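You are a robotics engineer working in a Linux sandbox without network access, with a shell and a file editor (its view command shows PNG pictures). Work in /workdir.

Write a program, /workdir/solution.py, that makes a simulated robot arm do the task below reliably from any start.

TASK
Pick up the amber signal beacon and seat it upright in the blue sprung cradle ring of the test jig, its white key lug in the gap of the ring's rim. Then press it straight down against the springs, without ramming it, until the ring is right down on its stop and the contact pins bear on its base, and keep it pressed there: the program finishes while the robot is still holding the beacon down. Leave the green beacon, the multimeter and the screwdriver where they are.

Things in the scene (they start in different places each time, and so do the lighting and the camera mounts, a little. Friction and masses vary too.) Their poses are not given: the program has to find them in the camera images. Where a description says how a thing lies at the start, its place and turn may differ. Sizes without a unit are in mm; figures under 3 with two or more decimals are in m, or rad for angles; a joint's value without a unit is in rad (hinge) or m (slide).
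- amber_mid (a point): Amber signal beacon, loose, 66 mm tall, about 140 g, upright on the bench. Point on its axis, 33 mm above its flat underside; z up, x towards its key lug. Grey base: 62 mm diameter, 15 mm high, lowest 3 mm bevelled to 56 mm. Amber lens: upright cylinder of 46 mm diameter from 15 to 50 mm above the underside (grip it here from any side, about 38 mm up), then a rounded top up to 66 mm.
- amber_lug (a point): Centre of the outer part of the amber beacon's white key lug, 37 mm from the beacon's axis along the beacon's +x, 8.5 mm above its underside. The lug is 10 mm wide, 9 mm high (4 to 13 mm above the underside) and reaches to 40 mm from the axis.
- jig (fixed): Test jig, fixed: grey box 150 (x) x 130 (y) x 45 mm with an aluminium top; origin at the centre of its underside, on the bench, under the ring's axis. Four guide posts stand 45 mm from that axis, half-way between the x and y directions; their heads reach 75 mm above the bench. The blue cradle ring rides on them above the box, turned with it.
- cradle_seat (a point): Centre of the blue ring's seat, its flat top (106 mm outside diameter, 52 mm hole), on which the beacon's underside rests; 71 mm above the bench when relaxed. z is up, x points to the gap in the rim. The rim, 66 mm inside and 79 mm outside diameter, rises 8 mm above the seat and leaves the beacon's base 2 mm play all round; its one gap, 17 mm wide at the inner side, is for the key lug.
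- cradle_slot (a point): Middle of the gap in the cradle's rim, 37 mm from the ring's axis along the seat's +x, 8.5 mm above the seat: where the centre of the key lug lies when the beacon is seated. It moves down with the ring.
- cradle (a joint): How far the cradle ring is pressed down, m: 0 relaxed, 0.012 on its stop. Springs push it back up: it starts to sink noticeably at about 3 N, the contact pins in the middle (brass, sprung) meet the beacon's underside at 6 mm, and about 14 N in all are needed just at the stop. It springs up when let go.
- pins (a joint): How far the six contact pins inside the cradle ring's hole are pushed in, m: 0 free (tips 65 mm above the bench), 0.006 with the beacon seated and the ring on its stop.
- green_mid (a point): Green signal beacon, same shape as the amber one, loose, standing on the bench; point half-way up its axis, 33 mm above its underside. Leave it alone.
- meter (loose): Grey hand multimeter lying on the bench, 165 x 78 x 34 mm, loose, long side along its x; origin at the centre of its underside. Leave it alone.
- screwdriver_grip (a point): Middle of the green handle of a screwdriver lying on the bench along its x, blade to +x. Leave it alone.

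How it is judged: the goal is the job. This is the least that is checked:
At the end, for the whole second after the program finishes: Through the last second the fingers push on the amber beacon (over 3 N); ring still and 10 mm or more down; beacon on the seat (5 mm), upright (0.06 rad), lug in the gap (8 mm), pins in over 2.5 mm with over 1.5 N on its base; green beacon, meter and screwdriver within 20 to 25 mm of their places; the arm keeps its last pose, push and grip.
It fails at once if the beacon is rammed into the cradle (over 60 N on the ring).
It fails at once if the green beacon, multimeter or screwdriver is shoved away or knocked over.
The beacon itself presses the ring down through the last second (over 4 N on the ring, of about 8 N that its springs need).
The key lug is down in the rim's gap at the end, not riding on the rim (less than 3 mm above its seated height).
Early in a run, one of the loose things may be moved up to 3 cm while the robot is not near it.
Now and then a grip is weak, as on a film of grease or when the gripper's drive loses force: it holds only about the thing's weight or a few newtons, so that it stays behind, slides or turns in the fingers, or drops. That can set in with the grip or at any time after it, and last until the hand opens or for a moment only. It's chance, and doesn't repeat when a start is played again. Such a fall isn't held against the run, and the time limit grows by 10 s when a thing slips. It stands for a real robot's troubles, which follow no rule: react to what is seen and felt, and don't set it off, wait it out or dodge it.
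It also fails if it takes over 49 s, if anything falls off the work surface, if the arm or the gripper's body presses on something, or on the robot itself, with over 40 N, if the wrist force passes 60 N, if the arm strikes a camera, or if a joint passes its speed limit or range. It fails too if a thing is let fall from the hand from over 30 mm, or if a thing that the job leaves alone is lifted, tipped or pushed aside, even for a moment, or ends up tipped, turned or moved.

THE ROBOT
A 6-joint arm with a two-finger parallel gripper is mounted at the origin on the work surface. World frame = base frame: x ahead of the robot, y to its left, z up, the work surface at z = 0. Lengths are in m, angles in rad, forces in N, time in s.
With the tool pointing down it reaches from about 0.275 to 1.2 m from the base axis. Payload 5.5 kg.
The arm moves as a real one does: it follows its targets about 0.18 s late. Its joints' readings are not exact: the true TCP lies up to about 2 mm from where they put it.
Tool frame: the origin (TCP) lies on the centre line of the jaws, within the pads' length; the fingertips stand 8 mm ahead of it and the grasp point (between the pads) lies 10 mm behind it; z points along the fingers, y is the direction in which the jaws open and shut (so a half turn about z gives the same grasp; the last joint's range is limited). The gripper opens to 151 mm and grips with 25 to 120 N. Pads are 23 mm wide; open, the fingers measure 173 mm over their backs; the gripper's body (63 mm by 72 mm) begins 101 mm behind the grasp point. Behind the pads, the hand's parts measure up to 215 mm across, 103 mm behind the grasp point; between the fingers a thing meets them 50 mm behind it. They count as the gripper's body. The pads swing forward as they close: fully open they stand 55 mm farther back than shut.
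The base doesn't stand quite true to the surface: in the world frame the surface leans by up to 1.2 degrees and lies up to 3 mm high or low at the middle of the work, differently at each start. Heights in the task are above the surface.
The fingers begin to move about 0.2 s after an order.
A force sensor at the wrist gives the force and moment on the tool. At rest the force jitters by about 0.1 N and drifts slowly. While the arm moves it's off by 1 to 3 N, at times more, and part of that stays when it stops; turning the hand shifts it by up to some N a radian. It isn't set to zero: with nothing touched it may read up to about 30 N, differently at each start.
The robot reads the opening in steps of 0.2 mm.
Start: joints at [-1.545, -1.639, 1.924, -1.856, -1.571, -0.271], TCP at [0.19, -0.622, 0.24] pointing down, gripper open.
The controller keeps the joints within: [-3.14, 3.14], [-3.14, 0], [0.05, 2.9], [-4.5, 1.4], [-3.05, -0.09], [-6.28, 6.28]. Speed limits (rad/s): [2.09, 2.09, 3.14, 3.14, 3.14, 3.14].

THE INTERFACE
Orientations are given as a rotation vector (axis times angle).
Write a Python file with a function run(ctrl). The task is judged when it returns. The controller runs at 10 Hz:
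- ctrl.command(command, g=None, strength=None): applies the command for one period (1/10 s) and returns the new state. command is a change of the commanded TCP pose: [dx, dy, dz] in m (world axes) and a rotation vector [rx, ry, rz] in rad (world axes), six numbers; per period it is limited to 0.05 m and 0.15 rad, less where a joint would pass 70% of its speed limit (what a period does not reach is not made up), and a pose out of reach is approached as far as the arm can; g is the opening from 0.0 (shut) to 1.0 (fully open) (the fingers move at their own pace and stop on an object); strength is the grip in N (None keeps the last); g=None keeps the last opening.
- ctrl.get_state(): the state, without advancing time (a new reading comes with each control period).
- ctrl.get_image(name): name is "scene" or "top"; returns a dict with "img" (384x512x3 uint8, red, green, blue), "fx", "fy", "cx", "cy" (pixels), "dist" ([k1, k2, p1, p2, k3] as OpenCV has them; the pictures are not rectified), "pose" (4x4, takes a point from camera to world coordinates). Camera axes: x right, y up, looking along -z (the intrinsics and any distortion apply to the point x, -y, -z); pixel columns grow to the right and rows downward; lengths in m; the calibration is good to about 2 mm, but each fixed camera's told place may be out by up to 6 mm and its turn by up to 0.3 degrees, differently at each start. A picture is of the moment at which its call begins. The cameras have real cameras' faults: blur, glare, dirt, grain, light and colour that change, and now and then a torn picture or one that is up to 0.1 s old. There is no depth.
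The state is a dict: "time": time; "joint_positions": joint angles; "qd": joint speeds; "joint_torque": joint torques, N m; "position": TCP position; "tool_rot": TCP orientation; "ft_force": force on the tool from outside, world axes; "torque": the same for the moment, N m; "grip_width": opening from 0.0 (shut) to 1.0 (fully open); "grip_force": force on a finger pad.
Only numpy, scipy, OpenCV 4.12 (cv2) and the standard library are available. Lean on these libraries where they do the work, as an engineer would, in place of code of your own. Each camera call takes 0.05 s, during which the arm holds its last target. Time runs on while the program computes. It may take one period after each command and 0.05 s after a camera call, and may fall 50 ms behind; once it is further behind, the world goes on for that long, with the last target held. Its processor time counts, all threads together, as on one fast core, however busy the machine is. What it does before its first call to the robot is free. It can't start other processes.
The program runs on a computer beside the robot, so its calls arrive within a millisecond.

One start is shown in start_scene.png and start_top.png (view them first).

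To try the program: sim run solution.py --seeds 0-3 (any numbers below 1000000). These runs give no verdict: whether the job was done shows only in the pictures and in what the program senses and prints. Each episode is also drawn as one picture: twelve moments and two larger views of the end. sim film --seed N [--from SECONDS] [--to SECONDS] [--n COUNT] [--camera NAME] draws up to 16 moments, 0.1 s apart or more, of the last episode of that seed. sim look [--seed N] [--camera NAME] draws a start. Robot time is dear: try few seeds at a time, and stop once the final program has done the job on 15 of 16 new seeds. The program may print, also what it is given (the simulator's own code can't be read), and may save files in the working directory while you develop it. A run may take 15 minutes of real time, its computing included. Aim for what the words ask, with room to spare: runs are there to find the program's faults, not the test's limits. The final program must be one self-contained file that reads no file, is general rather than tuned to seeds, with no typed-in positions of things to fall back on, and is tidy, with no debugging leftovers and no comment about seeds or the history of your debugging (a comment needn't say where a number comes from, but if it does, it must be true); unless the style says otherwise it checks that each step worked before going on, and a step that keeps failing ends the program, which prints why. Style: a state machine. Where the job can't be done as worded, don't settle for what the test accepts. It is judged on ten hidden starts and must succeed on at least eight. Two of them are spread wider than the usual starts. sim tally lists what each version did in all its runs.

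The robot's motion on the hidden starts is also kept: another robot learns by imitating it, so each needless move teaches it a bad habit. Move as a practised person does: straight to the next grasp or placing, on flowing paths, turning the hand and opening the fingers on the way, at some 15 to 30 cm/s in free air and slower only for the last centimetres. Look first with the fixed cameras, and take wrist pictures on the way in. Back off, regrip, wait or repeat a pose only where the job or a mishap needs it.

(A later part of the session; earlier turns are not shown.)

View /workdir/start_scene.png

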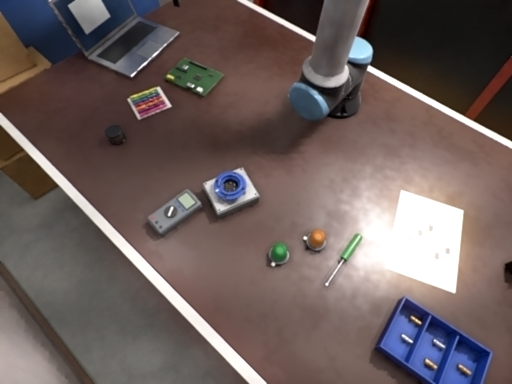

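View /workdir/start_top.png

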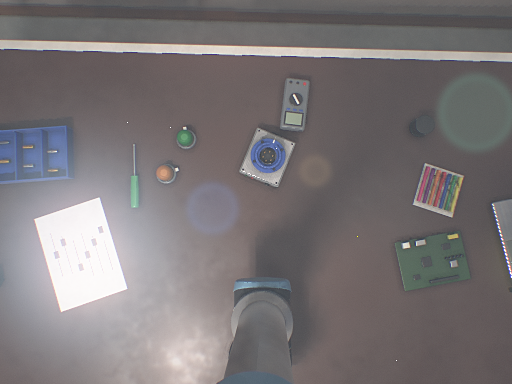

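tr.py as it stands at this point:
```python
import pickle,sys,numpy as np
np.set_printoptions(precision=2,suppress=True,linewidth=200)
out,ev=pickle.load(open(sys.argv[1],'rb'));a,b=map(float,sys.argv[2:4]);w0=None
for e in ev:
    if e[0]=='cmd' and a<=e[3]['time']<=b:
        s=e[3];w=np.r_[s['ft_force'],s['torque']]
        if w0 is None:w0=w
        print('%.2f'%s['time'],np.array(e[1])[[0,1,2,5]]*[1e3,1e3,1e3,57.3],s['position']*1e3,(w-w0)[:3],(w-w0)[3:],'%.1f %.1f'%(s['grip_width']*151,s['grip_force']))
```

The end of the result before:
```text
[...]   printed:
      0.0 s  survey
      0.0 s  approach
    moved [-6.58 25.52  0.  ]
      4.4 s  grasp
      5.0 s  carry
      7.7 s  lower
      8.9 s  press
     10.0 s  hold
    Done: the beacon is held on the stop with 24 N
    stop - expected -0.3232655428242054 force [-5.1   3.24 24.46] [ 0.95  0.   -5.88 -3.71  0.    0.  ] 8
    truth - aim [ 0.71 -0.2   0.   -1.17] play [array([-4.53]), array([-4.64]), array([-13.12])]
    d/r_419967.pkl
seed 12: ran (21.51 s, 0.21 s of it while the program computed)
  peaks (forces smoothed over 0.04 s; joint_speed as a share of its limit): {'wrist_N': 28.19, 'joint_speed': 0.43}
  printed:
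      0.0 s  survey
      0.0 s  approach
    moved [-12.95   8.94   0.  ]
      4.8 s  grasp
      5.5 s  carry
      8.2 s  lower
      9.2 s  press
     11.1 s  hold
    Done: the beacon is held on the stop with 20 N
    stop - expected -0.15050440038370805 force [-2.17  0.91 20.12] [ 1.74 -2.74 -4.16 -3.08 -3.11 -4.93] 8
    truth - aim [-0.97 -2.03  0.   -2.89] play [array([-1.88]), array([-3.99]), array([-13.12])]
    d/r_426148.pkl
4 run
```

```bash
cd /workdir; cat > t14.py <<'E'
import pickle,glob,numpy as np
for f in sorted(glob.glob('d/r_*.pkl')):
    out,ev=pickle.load(open(f,'rb'))
    C=[e for e in ev[:out.get('n',9999)] if e[0]=='cmd'];F=np.array([e[3]['ft_force'][2] for e in C]);Z=np.array([e[3]['position'][2] for e in C])*1e3
    dz=np.array([e[1][2] for e in C])*1e3
    ok=[i for i in range(len(C)-1) if -3.6<dz[i]<-1.9 and 90<Z[i]<125 and F[i+1]-F[i]>1.8 and F[i]-F[i-3]<1 and C[i][3]['grip_force']>20 and abs(dz[i-1])<4 and dz[i-1]<0]
    for i in ok:
        z0=np.median(F[i-2:i+1]);j=i
        while j<len(C)-1 and F[j]-z0<17.5 and dz[j]<=0:j+=1
        if F[j]-z0<17.5:continue
        d=Z[i]-Z[i:j+1];ff=F[i:j+1]-z0
        print(f,'%.1f'%C[i][3]['time'],'depth %.1f'%d[-1],np.interp(d[-1]-np.array([1,1.6,3,4.5,6]),d,ff).round(1),'mean %.1f'%np.interp(d[-1]-np.linspace(1.5,5,8),d,ff).mean())
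E
python3 t14.py; ls -t pics | head -3
```

```text
d/r_408052.pkl 8.7 depth 18.3 [13.4 12.5 10.8  8.9  6.1] mean 10.4
d/r_419967.pkl 8.8 depth 14.0 [13.2 12.4 10.6  8.7  6.7] mean 10.3
d/r_422605.pkl 8.5 depth 12.9 [13.  12.2 10.3  8.2  6.4] mean 9.9
d/r_426148.pkl 9.2 depth 16.8 [13.2 12.4 10.3  8.5  6.6] mean 10.1
d/r_429712.pkl 8.7 depth 25.3 [13.6 13.  10.8  9.1  7.7] mean 10.7
d/r_433030.pkl 8.2 depth 13.2 [10.6  9.9  7.8  6.2  5.4] mean 7.7
d/r_438204.pkl 9.4 depth 14.6 [12.8 11.8  9.9  8.1  6.3] mean 9.7
d/r_440550.pkl 10.1 depth 14.5 [13.  12.3 10.6  8.8  6.5] mean 10.3
d/r_443014.pkl 8.5 depth 14.1 [13.8 12.8 11.   8.6  6.6] mean 10.5
d/r_449595.pkl 9.6 depth 15.0 [12.9 12.2 10.7  8.4  6.7] mean 10.1
d/r_477208.pkl 8.6 depth 13.7 [12.9 12.3 10.2  8.9  6.5] mean 10.2
film_32_12.png
film_32_11.png
film_32_10.png
```

View /workdir/pics/film_32_12.png

```bash
cd /workdir; python3 tr.py d/r_426148.pkl 0 9.3 | cut -c1-70
```

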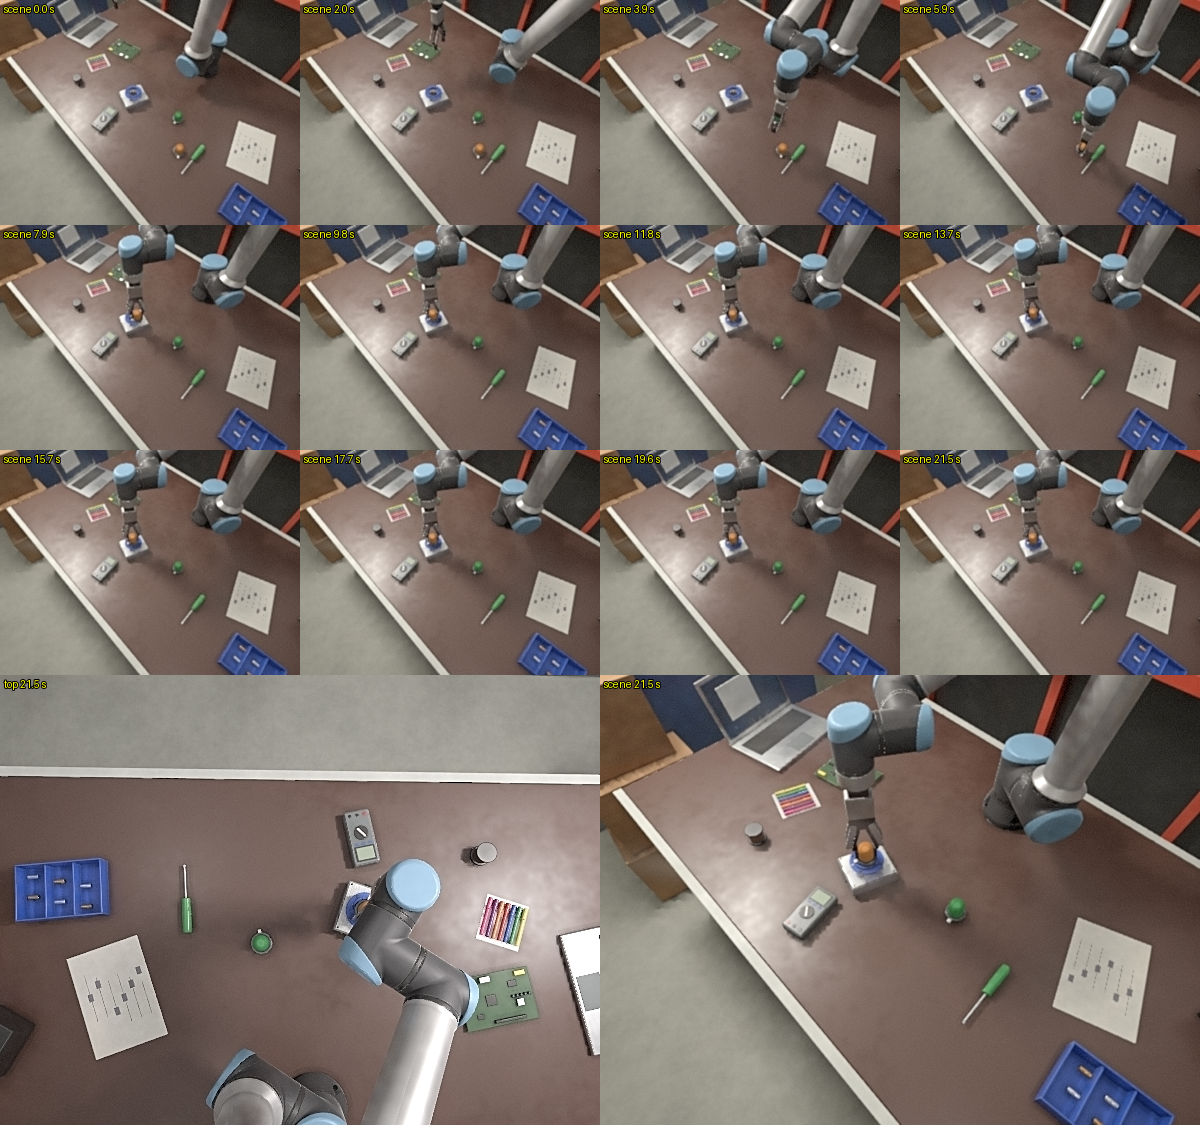

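```text
0.55 [ 1.29  2.86 -0.38  0.  ] [ 190.21 -621.41  240.  ] [0. 0. 0.] [0
0.65 [ 8.79 19.57 -2.6   0.  ] [ 191.32 -618.86  239.65] [-0.7  -1.11 
0.75 [ 7.83 17.42 -2.31  0.  ] [ 196.11 -608.37  238.24] [-0.02 -0.47 
0.85 [10.07 22.41 -2.98  0.  ] [ 203.2  -592.88  236.27] [-0.99  0.61 
0.95 [11.38 25.32 -3.36  0.  ] [ 212.01 -573.57  233.82] [-0.43  0.05 
1.05 [11.39 25.35 -3.37  0.  ] [ 222.4  -550.91  230.93] [-0.91 -0.1  
1.15 [11.39 25.35 -3.37  0.  ] [ 233.46 -526.52  227.72] [ 0.17  0.46 
1.25 [11.39 25.35 -3.37  0.  ] [ 244.77 -501.51  224.44] [ 0.19  0.08 
1.35 [11.39 25.35 -3.37  0.  ] [ 256.21 -476.29  221.08] [ 0.7   0.56 
1.45 [11.39 25.35 -3.37  0.  ] [ 267.64 -450.99  217.72] [0.41 0.48 0.
1.55 [11.39 25.35 -3.37  0.  ] [ 279.05 -425.65  214.3 ] [-0.88  0.64 
1.65 [11.39 25.35 -3.37  0.  ] [ 290.48 -400.31  210.91] [-0.3  -0.1  
1.75 [11.39 25.35 -3.37  0.  ] [ 301.91 -374.96  207.48] [-1.32  0.14 
1.85 [11.39 25.35 -3.37  0.  ] [ 313.36 -349.61  204.06] [-0.02  0.03 
1.95 [11.39 25.35 -3.37  0.  ] [ 324.78 -324.3   200.69] [-0.6   1.49 
2.05 [11.39 25.35 -3.37  0.  ] [ 336.2  -298.97  197.27] [1.13 0.77 0.
2.15 [11.39 25.35 -3.37  0.  ] [ 347.63 -273.73  193.96] [ 0.41  0.83 
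2.25 [11.39 25.35 -3.37  0.  ] [ 359.02 -248.34  190.46] [ 0.25  0.46 
2.35 [11.39 25.35 -3.37  0.  ] [ 370.41 -223.07  187.1 ] [ 0.44  0.03 
2.45 [11.39 25.35 -3.37  0.  ] [ 381.82 -197.74  183.71] [-0.57  0.15 
2.55 [11.39 25.35 -3.37  0.  ] [ 393.18 -172.46  180.3 ] [-0.26  0.38 
2.75 [ 9.86 44.61 -5.36  0.  ] [ 409.75 -132.83  175.11] [-1.   -2.7  
2.85 [15.11 43.1  -5.49  0.  ] [ 417.96 -106.03  171.84] [-1.12 -0.15 
3.00 [15.92 39.17 -5.11  0.  ] [433.14 -57.75 165.73] [-0.99  0.08 -0.
3.10 [16.58 38.37 -5.06  0.  ] [445.27 -26.24 161.81] [-0.63 -0.63 -1.
3.25 [16.89 38.17 -5.06  0.  ] [464.2   20.49 155.78] [-0.22 -0.33 -0.
3.35 [17.01 38.09 -5.05  0.  ] [477.56  50.91 151.94] [-0.12 -0.07  0.
3.50 [17.06 38.05 -5.05  0.  ] [497.6   96.86 145.88] [-1.91 -0.28  0.
3.60 [16.75 37.31 -4.96  0.  ] [511.23 127.12 142.  ] [-0.79 -0.05 -0.
3.75 [14.54 32.37 -4.3   0.  ] [531.16 172.2  136.03] [-0.84  0.36 -0.
3.90 [16.01 35.63 -4.75  0.  ] [547.08 208.68 131.05] [-1.22  0.27 -0.
4.05 [ 12.52  27.87 -11.65   0.  ] [562.76 243.62 125.96] [-0.98  1.35
4.20 [  5.8   12.9  -26.52   0.  ] [575.92 273.12 115.49] [-0.45  2.09
4.35 [  0.42   0.93 -28.08   0.  ] [583.52 290.72  93.68] [0.28 2.38 0
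4.45 [ -0.     0.   -15.41   0.  ] [585.59 295.48  74.42] [0.52 1.47 0
4.55 [-0.    0.   -7.48  0.  ] [585.93 297.22  56.12] [-0.05  0.77 -1.
4.65 [-0.    0.   -5.81  0.  ] [586.01 297.85  43.53] [-0.31  0.84 -1.
4.75 [-0.    0.   -2.96  0.  ] [586.02 298.05  35.07] [-0.04  0.7  -0.
4.85 [-0.    0.   -1.61  0.  ] [586.01 298.11  29.79] [-0.18  0.29 -0.
4.95 [0. 0. 0. 0.] [586.07 298.16  26.81] [-0.25  0.97 -0.09] [ 0.05 -
5.05 [0. 0. 0. 0.] [586.12 298.16  25.49] [-0.11  0.76  0.02] [ 0.05 -
5.15 [0. 0. 0. 0.] [586.12 298.19  24.98] [-0.17  0.69 -0.17] [ 0.06 -
5.25 [0. 0. 0. 0.] [586.19 298.17  24.82] [-3.54 -0.46  4.97] [-0.39  
5.35 [0. 0. 0. 0.] [586.72 298.35  25.31] [-1.59  0.59  7.94] [0.04 0.
5.45 [0. 0. 0. 0.] [586.73 298.33  25.36] [-1.8   0.65  8.14] [0.03 0.
5.55 [ 0.    0.    2.82 -0.  ] [586.73 298.36  25.49] [0.67 1.13 0.67]
5.65 [ 0.    0.    8.18 -0.  ] [585.96 298.14  26.58] [-0.28  0.63 -3.
5.75 [ 0.    0.   13.75  0.  ] [585.78 298.09  31.76] [-0.36  0.54 -3.
5.85 [ 0.    0.   19.25 -0.02] [585.8  298.11  41.78] [ 0.37 -0.22 -2.
5.95 [-0.11 -1.19 23.71 -0.72] [586.03 298.01  57.1 ] [ 0.49  0.51 -3.
6.05 [-0.61 -6.45 19.55 -1.45] [586.2  297.17  76.78] [ 0.25  1.61 -2.
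6.15 [ -1.18 -12.37  14.17  -2.01] [586.13 293.21  96.86] [-0.69  0.63
6.25 [ -1.69 -17.81   8.21  -2.53] [585.42 284.51 113.84] [-0.73  2.4 
6.35 [ -2.2  -23.11   2.54  -3.  ] [584.14 270.46 125.96] [ 0.51  1.58
6.45 [ -2.61 -27.45   0.    -3.53] [582.36 251.14 132.71] [ 0.6   1.41
6.55 [ -2.65 -27.87   0.    -3.59] [580.05 227.26 135.46] [-1.53  1.67
6.65 [ -2.65 -27.87   0.    -3.59] [577.63 200.87 136.51] [-0.13 -0.11
6.75 [ -2.65 -27.87   0.    -3.59] [575.05 173.51 136.82] [ 0.16  1.22
6.85 [ -2.65 -27.87   0.    -3.59] [572.43 145.87 136.88] [ 0.14  1.87
6.95 [ -2.65 -27.87   0.    -3.59] [569.85 118.06 136.94] [ 0.85  2.41
7.05 [ -2.64 -27.75   0.    -3.57] [567.19  90.26 136.93] [ 1.03  1.43
7.15 [ -2.43 -25.57   0.    -3.29] [564.54  62.67 136.88] [-1.42  0.25
7.25 [ -2.18 -22.91   0.    -2.95] [561.96  36.25 136.85] [-0.9  -0.11
7.35 [ -1.95 -20.52   0.    -2.64] [559.56  11.82 136.86] [ 0.74  0.33
7.45 [ -1.81 -19.05   0.    -2.45] [557.33 -10.38 136.86] [ 0.49  0.21
7.55 [ -1.74 -18.35   0.    -2.28] [555.32 -30.76 136.82] [ 1.51  0.84
7.65 [ -1.68 -17.68   0.    -1.68] [553.43 -49.91 136.81] [-0.31  0.99
7.75 [ -1.62 -17.02   0.    -1.08] [551.62 -68.16 136.8 ] [-0.12  1.29
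7.90 [ -2.09 -24.3    1.03   0.03] [549.33 -91.59 136.89] [ 0.22  2.14
8.05 [ -1.19 -14.84  -9.8    0.59] [ 547.43 -114.29  136.92] [-0.59  1
8.20 [ 0.18  0.09 -5.03 -0.31] [ 545.86 -130.85  130.72] [ 0.48  0.02 
8.35 [ 0.12  0.11 -3.5   0.45] [ 545.35 -135.99  124.93] [-0.03  0.84 
8.50 [ 0.07  0.09 -3.5   0.16] [ 545.34 -136.99  120.76] [ 0.21  1.37 
8.65 [ 0.03  0.03 -3.5   0.05] [ 545.44 -137.15  117.2 ] [ 0.02  1.17 
8.80 [ 0.   -0.15 -3.5   0.11] [ 545.49 -137.17  113.66] [ 0.02  1.28 
8.95 [ 0.02 -0.08 -3.5   0.16] [ 545.47 -137.22  110.13] [-0.13  0.87 
9.05 [ 0.   -0.02 -2.5   0.05] [ 545.51 -137.3   107.58] [ 0.3   1.57 
9.15 [ 0.   -0.01 -2.5   0.01] [ 545.53 -137.36  104.93] [ 0.32  0.93 
9.25 [ 0.  -0.  -2.5  0. ] [ 545.65 -137.47  102.52] [-0.67  1.05  1.8
```

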